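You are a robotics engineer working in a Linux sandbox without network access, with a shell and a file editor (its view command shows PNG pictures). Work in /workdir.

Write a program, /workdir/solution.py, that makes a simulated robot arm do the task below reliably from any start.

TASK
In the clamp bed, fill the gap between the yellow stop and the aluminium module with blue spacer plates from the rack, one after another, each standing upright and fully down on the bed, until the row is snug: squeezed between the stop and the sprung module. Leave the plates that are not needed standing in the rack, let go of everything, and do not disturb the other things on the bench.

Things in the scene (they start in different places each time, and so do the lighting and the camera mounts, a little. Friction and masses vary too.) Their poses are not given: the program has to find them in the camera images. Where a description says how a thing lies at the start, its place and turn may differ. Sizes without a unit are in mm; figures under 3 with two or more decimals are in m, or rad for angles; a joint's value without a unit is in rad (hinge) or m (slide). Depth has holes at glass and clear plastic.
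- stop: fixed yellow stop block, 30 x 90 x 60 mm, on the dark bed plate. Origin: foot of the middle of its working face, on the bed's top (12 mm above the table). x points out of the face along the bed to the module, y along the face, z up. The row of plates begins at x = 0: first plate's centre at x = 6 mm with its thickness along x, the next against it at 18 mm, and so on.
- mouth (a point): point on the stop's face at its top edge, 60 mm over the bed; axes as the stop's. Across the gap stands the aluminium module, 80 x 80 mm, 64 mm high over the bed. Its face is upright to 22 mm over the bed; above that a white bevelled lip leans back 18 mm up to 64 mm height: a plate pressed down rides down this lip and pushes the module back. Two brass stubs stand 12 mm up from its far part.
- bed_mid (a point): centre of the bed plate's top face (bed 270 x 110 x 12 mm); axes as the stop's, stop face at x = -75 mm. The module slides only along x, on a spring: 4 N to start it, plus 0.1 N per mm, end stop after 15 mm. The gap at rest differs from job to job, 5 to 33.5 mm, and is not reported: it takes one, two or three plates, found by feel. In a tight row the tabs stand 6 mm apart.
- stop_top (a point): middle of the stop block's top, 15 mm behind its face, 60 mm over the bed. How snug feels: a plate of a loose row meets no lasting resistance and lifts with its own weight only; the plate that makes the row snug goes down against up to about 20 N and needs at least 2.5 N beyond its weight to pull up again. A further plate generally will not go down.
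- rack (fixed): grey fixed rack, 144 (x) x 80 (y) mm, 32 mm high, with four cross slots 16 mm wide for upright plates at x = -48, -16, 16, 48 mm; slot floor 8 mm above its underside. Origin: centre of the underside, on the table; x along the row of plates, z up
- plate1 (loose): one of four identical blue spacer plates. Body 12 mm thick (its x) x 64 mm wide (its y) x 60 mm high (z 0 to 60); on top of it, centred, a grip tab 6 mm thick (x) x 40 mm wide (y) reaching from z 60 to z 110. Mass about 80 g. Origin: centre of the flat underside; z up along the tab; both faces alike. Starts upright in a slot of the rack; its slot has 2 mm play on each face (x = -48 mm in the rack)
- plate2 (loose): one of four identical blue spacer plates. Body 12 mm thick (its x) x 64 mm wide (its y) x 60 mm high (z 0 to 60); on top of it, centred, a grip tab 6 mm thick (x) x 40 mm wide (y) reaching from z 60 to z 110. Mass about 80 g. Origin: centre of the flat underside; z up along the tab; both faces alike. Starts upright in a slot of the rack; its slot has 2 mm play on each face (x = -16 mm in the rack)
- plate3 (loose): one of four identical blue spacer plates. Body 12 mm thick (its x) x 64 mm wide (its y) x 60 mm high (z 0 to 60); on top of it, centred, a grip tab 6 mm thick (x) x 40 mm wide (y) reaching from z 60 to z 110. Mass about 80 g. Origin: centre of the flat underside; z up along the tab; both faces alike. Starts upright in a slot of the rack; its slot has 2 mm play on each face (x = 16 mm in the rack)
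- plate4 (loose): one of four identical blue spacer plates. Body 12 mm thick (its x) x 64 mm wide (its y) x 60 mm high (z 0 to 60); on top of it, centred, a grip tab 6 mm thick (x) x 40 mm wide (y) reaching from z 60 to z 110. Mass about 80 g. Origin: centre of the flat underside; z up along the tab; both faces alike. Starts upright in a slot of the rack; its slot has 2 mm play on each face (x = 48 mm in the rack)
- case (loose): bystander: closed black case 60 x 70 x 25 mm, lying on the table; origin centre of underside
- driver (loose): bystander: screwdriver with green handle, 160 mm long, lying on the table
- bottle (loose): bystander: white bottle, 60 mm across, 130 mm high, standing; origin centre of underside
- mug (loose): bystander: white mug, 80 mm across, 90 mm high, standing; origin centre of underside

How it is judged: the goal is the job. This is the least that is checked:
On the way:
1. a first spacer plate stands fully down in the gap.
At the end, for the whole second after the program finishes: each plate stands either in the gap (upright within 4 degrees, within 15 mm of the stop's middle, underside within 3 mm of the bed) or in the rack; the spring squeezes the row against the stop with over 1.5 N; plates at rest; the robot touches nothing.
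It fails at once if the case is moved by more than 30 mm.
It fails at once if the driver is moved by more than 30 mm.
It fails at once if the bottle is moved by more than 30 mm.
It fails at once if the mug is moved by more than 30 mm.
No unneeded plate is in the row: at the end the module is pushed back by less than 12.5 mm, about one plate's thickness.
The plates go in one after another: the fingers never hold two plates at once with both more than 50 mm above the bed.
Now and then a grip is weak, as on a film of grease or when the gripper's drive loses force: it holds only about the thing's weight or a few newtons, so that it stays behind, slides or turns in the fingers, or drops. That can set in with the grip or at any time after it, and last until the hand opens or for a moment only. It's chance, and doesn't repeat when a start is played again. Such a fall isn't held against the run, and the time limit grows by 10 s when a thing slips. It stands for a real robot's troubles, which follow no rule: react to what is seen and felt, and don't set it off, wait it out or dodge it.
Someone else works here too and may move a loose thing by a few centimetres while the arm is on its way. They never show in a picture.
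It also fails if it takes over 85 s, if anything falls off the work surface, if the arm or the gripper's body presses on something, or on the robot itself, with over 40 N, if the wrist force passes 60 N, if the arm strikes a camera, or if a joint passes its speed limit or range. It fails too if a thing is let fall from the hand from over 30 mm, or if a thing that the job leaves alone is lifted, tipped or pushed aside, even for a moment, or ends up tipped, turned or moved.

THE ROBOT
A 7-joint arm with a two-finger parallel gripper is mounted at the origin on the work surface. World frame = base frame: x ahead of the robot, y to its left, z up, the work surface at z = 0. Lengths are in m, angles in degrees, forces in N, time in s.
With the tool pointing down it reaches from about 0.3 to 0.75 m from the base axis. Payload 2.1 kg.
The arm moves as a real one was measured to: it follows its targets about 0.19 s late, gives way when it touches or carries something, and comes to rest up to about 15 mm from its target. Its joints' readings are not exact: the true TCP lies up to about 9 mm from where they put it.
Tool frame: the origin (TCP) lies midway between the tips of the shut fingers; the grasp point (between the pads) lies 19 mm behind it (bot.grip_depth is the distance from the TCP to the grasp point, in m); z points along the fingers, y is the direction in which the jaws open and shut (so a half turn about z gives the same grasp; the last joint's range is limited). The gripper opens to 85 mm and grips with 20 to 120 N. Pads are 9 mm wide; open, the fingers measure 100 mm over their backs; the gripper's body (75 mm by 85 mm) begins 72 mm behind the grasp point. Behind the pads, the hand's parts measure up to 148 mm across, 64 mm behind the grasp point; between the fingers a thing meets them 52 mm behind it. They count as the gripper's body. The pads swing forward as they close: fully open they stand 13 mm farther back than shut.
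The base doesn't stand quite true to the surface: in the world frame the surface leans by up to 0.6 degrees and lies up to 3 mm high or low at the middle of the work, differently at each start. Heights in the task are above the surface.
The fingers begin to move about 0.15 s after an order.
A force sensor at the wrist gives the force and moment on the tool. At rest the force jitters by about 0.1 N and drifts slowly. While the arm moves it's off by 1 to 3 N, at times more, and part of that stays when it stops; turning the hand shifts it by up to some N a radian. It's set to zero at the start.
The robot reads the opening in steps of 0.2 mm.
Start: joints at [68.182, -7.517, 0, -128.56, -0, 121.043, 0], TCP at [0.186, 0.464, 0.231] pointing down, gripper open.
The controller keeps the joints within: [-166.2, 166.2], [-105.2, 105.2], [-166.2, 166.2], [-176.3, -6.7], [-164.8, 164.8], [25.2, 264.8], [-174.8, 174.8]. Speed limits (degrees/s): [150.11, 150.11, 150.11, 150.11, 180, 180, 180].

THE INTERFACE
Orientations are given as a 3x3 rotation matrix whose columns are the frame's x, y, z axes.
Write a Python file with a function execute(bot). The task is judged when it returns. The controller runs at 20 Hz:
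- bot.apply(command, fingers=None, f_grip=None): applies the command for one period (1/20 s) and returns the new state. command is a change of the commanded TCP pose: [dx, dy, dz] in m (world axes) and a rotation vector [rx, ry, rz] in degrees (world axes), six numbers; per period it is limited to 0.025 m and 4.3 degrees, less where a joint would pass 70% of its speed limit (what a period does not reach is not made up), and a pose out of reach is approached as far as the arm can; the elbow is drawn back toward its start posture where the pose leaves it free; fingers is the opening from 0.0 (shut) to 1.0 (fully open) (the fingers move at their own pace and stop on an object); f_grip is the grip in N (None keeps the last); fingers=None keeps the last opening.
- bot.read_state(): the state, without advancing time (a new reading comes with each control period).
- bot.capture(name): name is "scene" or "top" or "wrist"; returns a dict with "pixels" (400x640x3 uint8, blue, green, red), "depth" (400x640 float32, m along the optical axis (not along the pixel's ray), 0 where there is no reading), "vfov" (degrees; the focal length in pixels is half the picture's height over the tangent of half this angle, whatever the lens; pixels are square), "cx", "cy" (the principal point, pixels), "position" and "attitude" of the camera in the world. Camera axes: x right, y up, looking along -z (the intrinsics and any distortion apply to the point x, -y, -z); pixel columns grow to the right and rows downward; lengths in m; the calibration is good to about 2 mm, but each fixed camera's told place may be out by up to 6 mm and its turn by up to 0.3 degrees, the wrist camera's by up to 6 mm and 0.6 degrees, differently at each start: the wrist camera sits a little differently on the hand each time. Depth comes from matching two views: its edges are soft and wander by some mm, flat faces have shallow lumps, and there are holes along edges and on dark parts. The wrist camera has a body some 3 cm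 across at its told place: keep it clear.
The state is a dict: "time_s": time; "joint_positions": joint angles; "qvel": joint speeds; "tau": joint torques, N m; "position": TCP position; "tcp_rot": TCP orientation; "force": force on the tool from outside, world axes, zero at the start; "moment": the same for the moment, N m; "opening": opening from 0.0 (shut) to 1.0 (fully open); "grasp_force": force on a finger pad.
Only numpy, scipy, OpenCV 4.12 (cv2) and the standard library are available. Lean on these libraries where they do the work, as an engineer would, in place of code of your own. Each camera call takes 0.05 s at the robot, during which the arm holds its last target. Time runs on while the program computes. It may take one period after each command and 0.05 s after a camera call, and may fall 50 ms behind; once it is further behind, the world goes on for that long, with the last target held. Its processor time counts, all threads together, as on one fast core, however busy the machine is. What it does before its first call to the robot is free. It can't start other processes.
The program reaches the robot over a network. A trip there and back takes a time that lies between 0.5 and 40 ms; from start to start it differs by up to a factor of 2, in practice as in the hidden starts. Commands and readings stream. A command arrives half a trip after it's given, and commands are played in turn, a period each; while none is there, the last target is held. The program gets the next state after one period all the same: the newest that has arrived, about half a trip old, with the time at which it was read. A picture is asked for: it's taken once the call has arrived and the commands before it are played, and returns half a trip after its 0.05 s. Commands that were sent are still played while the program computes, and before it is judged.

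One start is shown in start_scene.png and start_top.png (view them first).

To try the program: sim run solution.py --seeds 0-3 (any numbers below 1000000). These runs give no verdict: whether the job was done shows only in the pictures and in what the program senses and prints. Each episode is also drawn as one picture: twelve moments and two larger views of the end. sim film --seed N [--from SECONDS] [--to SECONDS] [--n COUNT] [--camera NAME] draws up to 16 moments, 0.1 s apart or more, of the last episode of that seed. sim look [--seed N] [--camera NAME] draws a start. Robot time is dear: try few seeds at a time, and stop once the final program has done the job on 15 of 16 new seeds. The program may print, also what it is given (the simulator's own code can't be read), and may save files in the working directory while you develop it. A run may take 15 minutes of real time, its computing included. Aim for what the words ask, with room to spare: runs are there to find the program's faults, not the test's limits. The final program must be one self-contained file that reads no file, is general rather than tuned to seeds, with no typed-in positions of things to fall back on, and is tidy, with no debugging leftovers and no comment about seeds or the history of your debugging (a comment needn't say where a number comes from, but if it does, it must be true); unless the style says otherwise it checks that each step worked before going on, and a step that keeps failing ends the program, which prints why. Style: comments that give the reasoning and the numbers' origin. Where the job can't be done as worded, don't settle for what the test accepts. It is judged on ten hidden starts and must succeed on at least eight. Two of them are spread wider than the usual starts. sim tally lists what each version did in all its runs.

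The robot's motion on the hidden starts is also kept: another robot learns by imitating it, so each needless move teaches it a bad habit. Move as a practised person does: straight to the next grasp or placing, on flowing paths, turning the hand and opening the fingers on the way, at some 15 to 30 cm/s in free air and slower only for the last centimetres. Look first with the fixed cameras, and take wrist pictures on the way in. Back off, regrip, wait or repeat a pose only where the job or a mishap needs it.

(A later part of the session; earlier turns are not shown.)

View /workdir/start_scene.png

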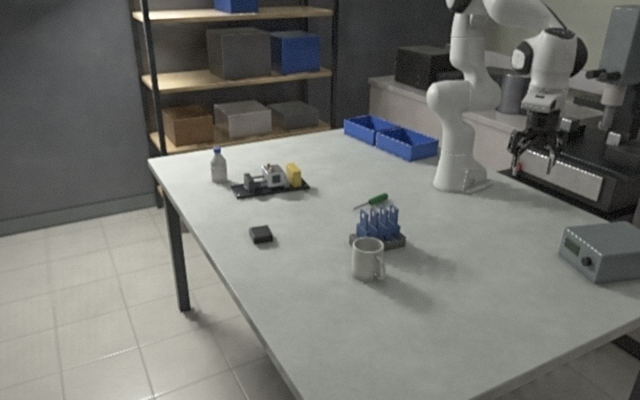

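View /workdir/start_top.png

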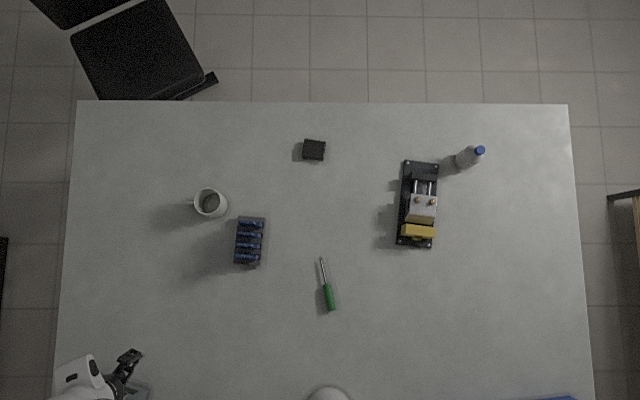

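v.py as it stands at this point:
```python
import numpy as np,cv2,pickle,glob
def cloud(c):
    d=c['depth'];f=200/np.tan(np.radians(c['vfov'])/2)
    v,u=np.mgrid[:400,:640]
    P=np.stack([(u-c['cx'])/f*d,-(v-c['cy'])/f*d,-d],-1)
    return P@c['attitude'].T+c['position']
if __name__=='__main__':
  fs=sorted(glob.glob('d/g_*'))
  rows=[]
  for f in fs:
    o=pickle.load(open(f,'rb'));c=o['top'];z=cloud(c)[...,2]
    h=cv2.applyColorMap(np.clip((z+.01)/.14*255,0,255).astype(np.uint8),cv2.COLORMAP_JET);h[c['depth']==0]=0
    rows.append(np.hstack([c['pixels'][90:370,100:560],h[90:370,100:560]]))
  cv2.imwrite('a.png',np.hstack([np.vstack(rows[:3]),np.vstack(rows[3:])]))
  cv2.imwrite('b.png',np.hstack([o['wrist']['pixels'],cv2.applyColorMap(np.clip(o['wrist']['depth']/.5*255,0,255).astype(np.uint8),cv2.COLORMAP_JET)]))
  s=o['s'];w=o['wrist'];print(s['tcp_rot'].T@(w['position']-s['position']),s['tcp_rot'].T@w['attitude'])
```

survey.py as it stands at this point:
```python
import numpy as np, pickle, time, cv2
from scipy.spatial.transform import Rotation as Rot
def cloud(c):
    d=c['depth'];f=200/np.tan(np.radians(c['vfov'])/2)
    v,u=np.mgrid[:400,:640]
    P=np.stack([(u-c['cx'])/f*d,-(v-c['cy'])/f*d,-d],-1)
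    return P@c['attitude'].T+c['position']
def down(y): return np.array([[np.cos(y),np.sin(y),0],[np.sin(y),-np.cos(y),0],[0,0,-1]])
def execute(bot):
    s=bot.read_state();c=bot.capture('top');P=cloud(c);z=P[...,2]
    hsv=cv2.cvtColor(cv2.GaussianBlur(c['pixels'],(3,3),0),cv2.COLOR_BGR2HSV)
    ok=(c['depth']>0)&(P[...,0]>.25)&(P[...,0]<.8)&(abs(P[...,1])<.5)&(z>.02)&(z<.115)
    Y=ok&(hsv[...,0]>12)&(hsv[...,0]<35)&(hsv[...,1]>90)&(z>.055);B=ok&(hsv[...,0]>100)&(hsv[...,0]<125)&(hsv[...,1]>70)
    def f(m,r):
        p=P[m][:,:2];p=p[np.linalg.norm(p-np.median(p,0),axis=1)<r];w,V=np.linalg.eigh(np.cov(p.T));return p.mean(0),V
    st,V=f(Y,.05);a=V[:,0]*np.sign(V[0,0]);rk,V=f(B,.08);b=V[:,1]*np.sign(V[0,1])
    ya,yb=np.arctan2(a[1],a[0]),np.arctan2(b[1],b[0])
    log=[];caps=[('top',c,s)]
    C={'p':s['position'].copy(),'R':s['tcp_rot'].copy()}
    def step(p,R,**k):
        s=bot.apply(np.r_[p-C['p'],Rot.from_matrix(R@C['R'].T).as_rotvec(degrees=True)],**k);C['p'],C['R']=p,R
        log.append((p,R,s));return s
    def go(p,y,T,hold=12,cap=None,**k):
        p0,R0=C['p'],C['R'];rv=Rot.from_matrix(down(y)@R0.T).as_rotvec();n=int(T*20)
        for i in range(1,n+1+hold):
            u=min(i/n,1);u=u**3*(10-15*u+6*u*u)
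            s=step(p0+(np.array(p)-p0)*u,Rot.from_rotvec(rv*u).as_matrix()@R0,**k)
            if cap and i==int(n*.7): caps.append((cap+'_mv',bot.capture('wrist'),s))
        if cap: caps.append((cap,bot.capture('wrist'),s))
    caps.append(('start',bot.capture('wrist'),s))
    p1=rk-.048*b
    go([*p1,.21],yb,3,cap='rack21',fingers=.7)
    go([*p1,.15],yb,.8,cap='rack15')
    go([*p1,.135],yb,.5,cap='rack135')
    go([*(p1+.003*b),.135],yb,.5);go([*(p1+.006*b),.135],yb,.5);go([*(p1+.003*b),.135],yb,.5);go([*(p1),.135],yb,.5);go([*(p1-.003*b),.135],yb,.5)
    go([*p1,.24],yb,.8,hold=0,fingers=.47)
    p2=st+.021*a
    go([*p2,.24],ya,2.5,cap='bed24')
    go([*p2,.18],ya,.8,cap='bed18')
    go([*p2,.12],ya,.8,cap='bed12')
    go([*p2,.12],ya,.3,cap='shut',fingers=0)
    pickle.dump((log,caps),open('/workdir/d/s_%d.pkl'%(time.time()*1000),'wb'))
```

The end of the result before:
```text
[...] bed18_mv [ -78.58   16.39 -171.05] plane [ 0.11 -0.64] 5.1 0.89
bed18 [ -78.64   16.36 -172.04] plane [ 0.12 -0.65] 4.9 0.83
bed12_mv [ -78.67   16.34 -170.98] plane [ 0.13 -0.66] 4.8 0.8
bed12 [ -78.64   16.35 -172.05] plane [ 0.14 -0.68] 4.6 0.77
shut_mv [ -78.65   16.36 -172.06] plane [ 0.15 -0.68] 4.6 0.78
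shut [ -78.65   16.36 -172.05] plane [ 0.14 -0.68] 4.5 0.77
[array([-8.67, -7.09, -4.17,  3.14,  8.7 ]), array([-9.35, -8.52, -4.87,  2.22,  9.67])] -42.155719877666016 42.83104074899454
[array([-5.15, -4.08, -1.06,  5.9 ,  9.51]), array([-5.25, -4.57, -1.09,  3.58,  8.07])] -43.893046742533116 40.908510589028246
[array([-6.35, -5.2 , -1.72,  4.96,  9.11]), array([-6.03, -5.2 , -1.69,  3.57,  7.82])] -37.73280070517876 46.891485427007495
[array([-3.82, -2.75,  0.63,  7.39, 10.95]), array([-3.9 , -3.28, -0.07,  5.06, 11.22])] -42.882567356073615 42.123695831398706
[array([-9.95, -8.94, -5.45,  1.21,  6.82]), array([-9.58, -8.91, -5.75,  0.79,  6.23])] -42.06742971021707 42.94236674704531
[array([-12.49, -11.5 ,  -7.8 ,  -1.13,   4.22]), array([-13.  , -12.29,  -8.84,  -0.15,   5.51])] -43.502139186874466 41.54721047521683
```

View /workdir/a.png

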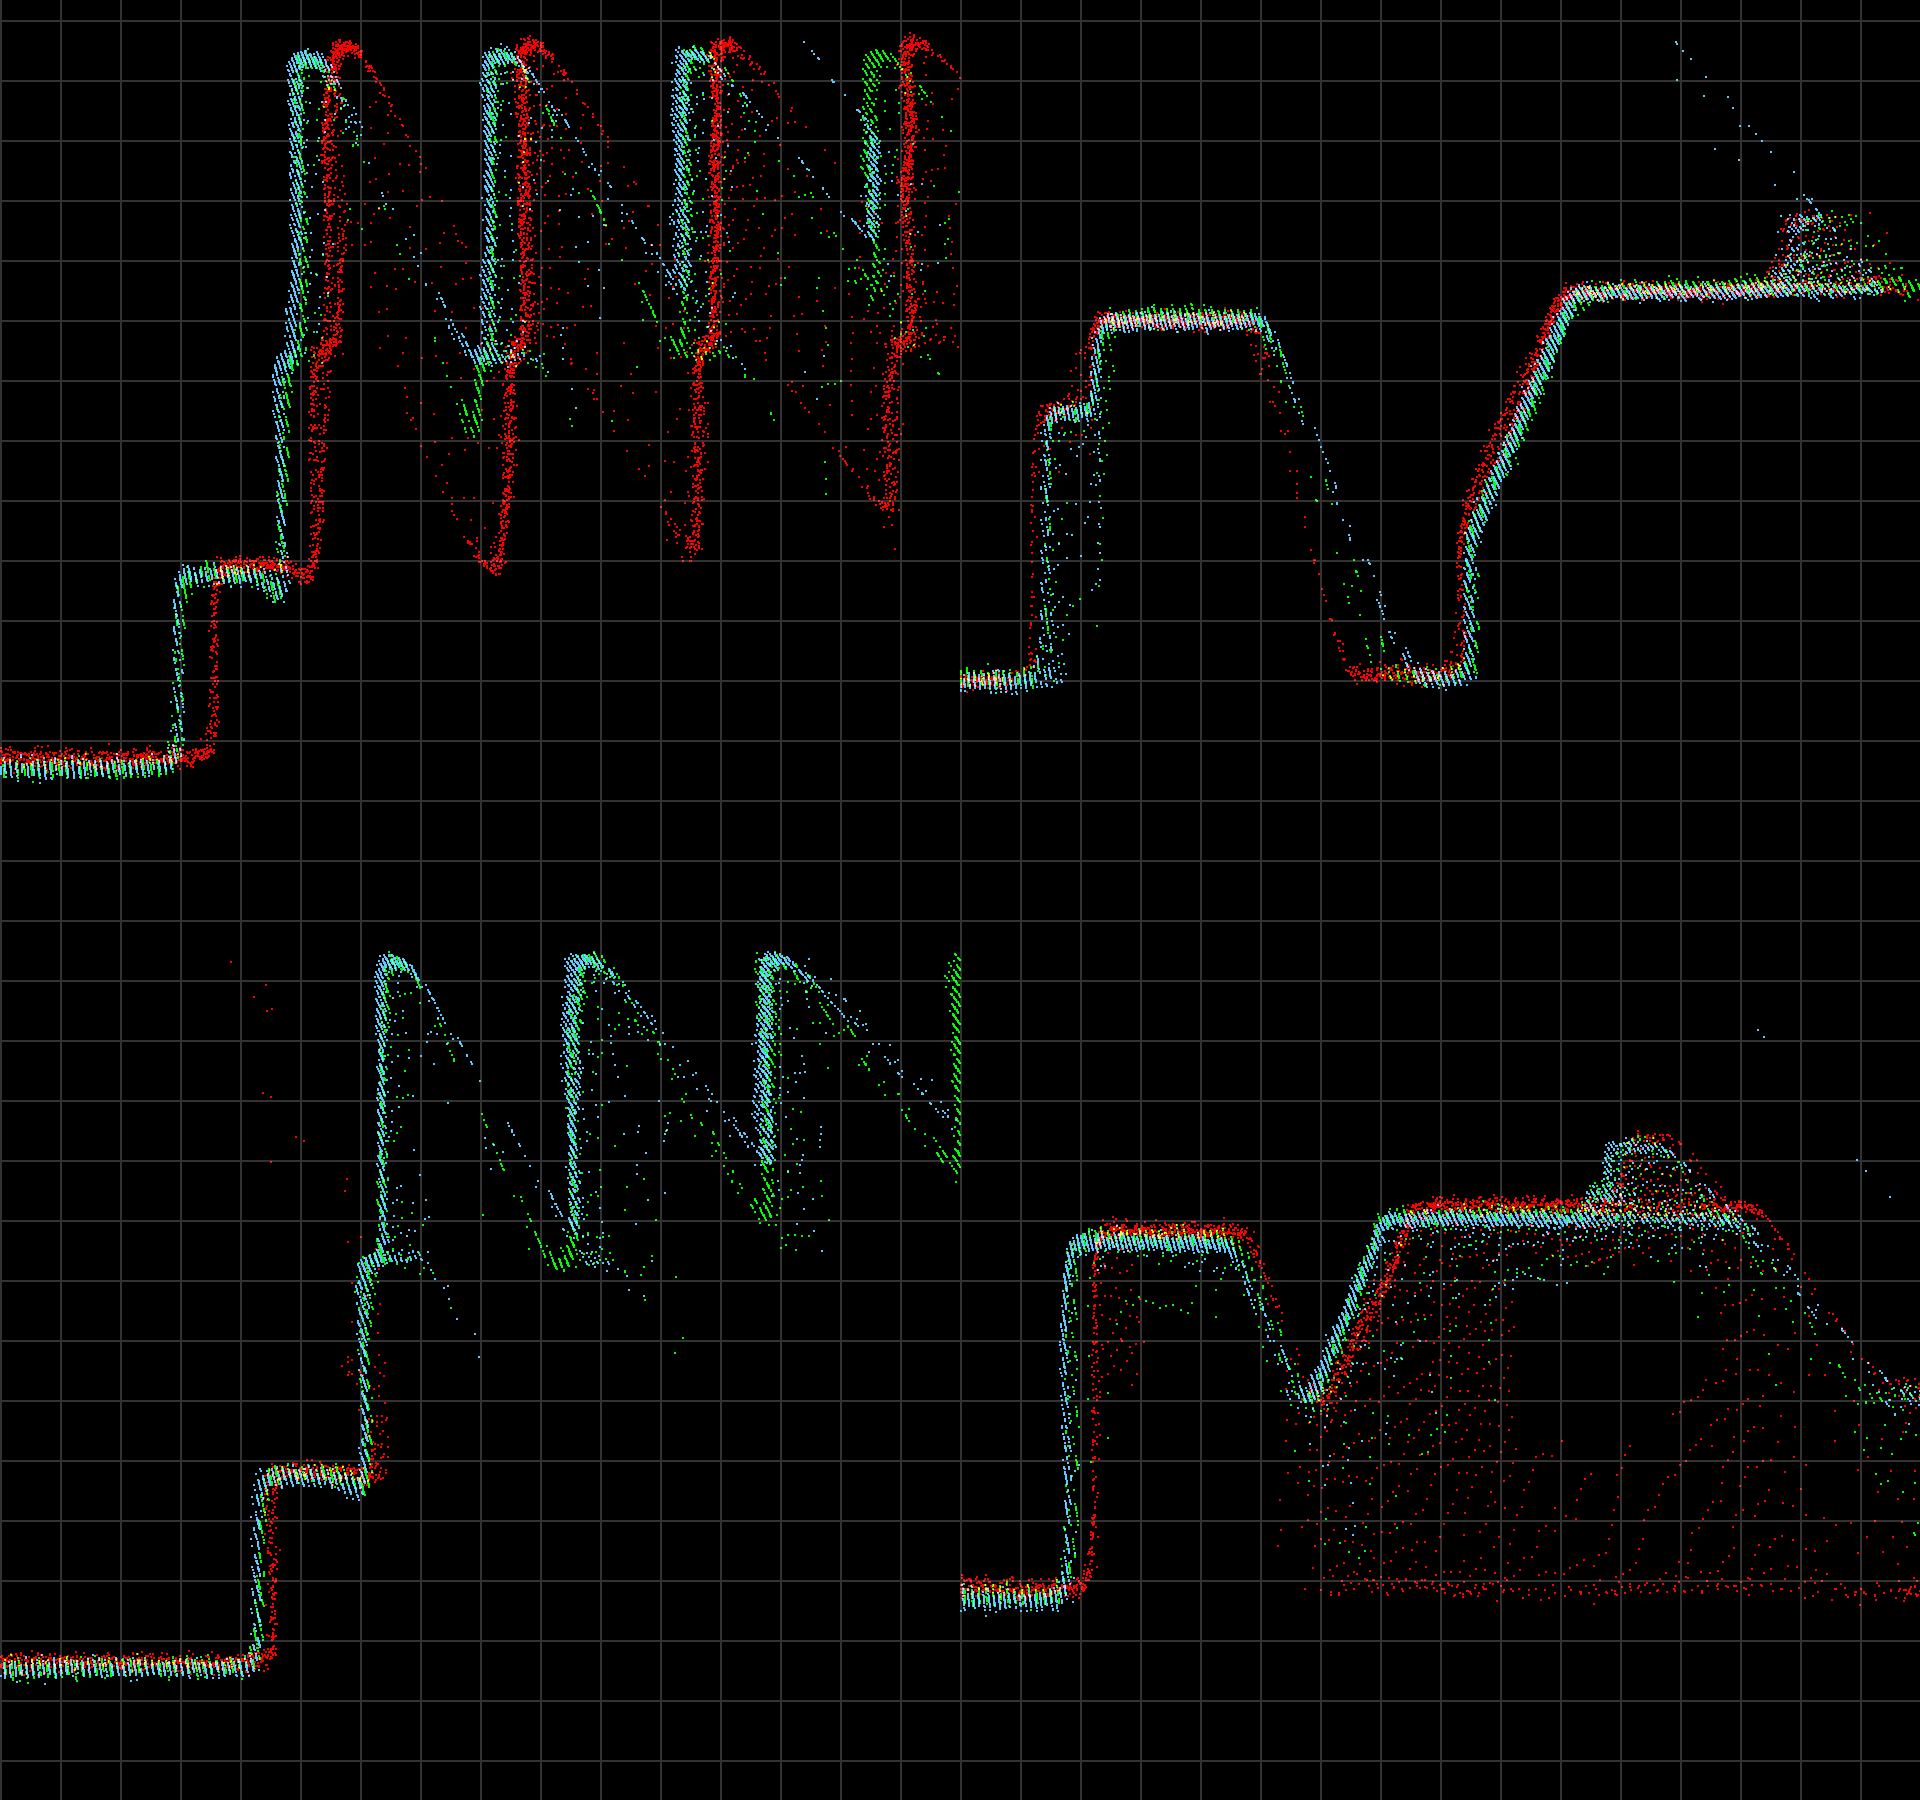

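```bash
cd /workdir; python3 - <<'E'
s=open('survey.py').read()
i=s.index("    p1=rk-.048*b");j=s.index("    pickle.dump")
s=s[:i]+'''    p2=st
    go([*p2,.2],ya,3,hold=0)
    go([*p2,.125],ya-np.pi/2,1.5,hold=20,cap='A')
    go([*p2,.125],ya,1.5,hold=20,cap='M')
    go([*p2,.125],ya+np.pi/2,1.5,hold=20,cap='B')
    go([*p2,.095],ya,1.5,hold=20,cap='shut',fingers=0)
    f0=log[-1][2]['force']
    while log[-1][2]['force'][2]-f0[2]<15 and C['p'][2]>.04: step(C['p']-[0,0,.0007],C['R'])
    for i in range(10): step(C['p'],C['R'])
    caps.append(('touch',bot.capture('wrist'),log[-1][2]))
    for i in range(40): step(C['p']+[0,0,.0007],C['R'])
'''+s[j:].replace('/s_','/c_')
open('cal.py','w').write(s)
E
sim run cal.py --seeds 2; cat > t5.py <<'E'
from v import *
np.set_printoptions(precision=2,suppress=True,linewidth=200)
log,caps=pickle.load(open(glob.glob('d/c_*')[0],'rb'))
for n,c,s in caps[1:]:
    P=cloud(c);hsv=cv2.cvtColor(c['pixels'],cv2.COLOR_BGR2HSV);Y=(hsv[...,0]>12)&(hsv[...,0]<35)&(hsv[...,1]>90)&(c['depth']>0)
    if Y.sum()>500: print(n,s['position']*1e3,np.median(P[Y][:,2]))
for p,R,s in log[-95::3]: print(p*1e3,s['position']*1e3,s['force'],s['grasp_force'])
cv2.imwrite('a.png',np.vstack([np.hstack([caps[i][1]['pixels'] for i in r]) for r in([1,2,3],[4,5,6])]))
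n,c,s=caps[1];P=(cloud(c)-s['position'])@s['tcp_rot'];P[(c['depth']==0)|(P[...,2]>.01)]=np.nan
f=lambda a,lo,hi:cv2.resize(cv2.applyColorMap(np.nan_to_num(np.clip((a[220:]-lo)/(hi-lo),0,1)*255).astype(np.uint8),cv2.COLORMAP_TURBO),None,fx=3,fy=3,interpolation=0)
cv2.imwrite('b.png',np.vstack([cv2.resize(cv2.convertScaleAbs(c['pixels'][220:],alpha=2),None,fx=3,fy=3),f(P[...,0],-.03,.01),f(P[...,2],-.12,-.06)]))
E
python3 t5.py
```

View /workdir/a.png

View /workdir/b.png

```text
seed 2: ran (20.32 s)
  peaks (forces smoothed over 0.04 s; joint_speed as a share of its limit): {'wrist_N': 18.11, 'joint_speed': 0.48}
seed 2 drawn, picture: /workdir/pics/film_9_2.png
1 run
start [185.72 463.92 230.16] 0.062165496360291506
A_mv [397.24 214.38 154.37] 0.0736170095868425
A [397.82 214.36 125.3 ] 0.07397353573932747
M_mv [397.73 215.87 125.45] 0.07340673543069728
M [398.   216.19 125.38] 0.07334234517896786
B_mv [398.3  216.37 125.34] 0.0734694622193196
B [398.22 216.63 125.31] 0.07368010006573412
shut_mv [398.03 214.74 107.95] 0.07327634546893613
shut [398.19 214.86  95.94] 0.07300837785177877
touch [398.19 215.25  73.54] 0.072426138742479
[398.58 218.43  86.6 ] [398.1  214.9   90.84] [-2.09 -0.76  0.04] 0.0
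[398.58 218.43  84.5 ] [398.1  214.93  88.61] [-1.97 -1.17 -0.23] 0.0
[398.58 218.43  82.4 ] [398.12 214.97  86.5 ] [-2.48 -0.82 -0.26] 0.0
[398.58 218.43  80.3 ] [398.12 215.    84.43] [-2.01 -0.75  0.42] 0.0
[398.58 218.43  78.2 ] [398.12 215.03  82.34] [-2.25 -0.8  -0.16] 0.0
[398.58 218.43  76.1 ] [398.12 215.05  80.25] [-2.34 -0.82  0.18] 0.0
[398.58 218.43  74.  ] [398.11 215.09  78.15] [-2.27 -0.59  0.38] 0.0
[398.58 218.43  71.9 ] [398.11 215.11  76.06] [-2.3  -0.72  0.26] 0.0
[398.58 218.43  69.8 ] [398.11 215.14  73.96] [-2.06 -0.99  0.51] 0.008616937684564618
[398.58 218.43  67.7 ] [398.19 215.23  73.77] [-4.67 -2.    5.5 ] 2.548296494269948
[398.58 218.43  65.6 ] [398.16 215.22  73.74] [-4.49 -1.68  6.26] 3.056948572805247
[398.58 218.43  63.5 ] [398.17 215.22  73.7 ] [-4.88 -1.73  7.97] 3.9163040646462832
[398.58 218.43  61.4 ] [398.18 215.23  73.66] [-5.85 -2.13 10.14] 4.9476130762241155
[398.58 218.43  59.3 ] [398.18 215.24  73.62] [-6.68 -2.32 12.38] 6.024363811488911
[398.58 218.43  57.2 ] [398.18 215.24  73.58] [-7.14 -2.68 14.5 ] 7.086340745108828
[398.58 218.43  55.8 ] [398.19 215.24  73.54] [-7.9  -3.15 16.42] 8.139145361092233
[398.58 218.43  55.8 ] [398.19 215.24  73.54] [-8.39 -3.13 17.2 ] 8.452741148175846
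[398.58 218.43  55.8 ] [398.19 215.25  73.53] [-8.3  -3.16 17.28] 8.452079556864192
[398.58 218.43  55.8 ] [398.19 215.25  73.54] [-8.28 -3.15 16.97] 8.451981382186204
[398.58 218.43  57.9 ] [398.19 215.25  73.54] [-8.39 -3.11 16.93] 8.320066011583549
[398.58 218.43  60.  ] [398.2  215.25  73.57] [-8.07 -3.04 15.51] 7.673205435930868
[398.58 218.43  62.1 ] [398.22 215.26  73.6 ] [-7.9  -3.08 14.17] 6.986979964771081
[398.58 218.43  64.2 ] [398.23 215.27  73.63] [-7.43 -2.83 12.83] 6.276172139864684
[398.58 218.43  66.3 ] [398.24 215.28  73.65] [-6.94 -2.69 11.32] 5.651976114884292
[398.58 218.43  68.4 ] [398.26 215.28  73.68] [-6.95 -2.8  10.27] 4.977177488608175
[398.58 218.43  70.5 ] [398.28 215.29  73.72] [-6.63 -2.63  8.89] 4.343882796656544
[398.58 218.43  72.6 ] [398.29 215.3   73.75] [-6.38 -2.33  7.65] 3.7012974380968444
[398.58 218.43  74.7 ] [398.31 215.31  73.79] [-4.99 -2.45  6.02] 2.7998071541514946
[398.58 218.43  76.8 ] [398.34 215.32  73.82] [-4.43 -1.96  4.11] 2.013061274556094
[398.58 218.43  78.9 ] [398.35 215.34  73.86] [-3.28 -1.56  2.48] 1.1472299823253707
[398.58 218.43  81.  ] [398.38 215.35  73.92] [-2.23 -0.98  0.62] 0.2346238962491043
[398.58 218.43  83.1 ] [398.52 215.43  74.21] [-2.09 -0.48  0.  ] 0.0
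```

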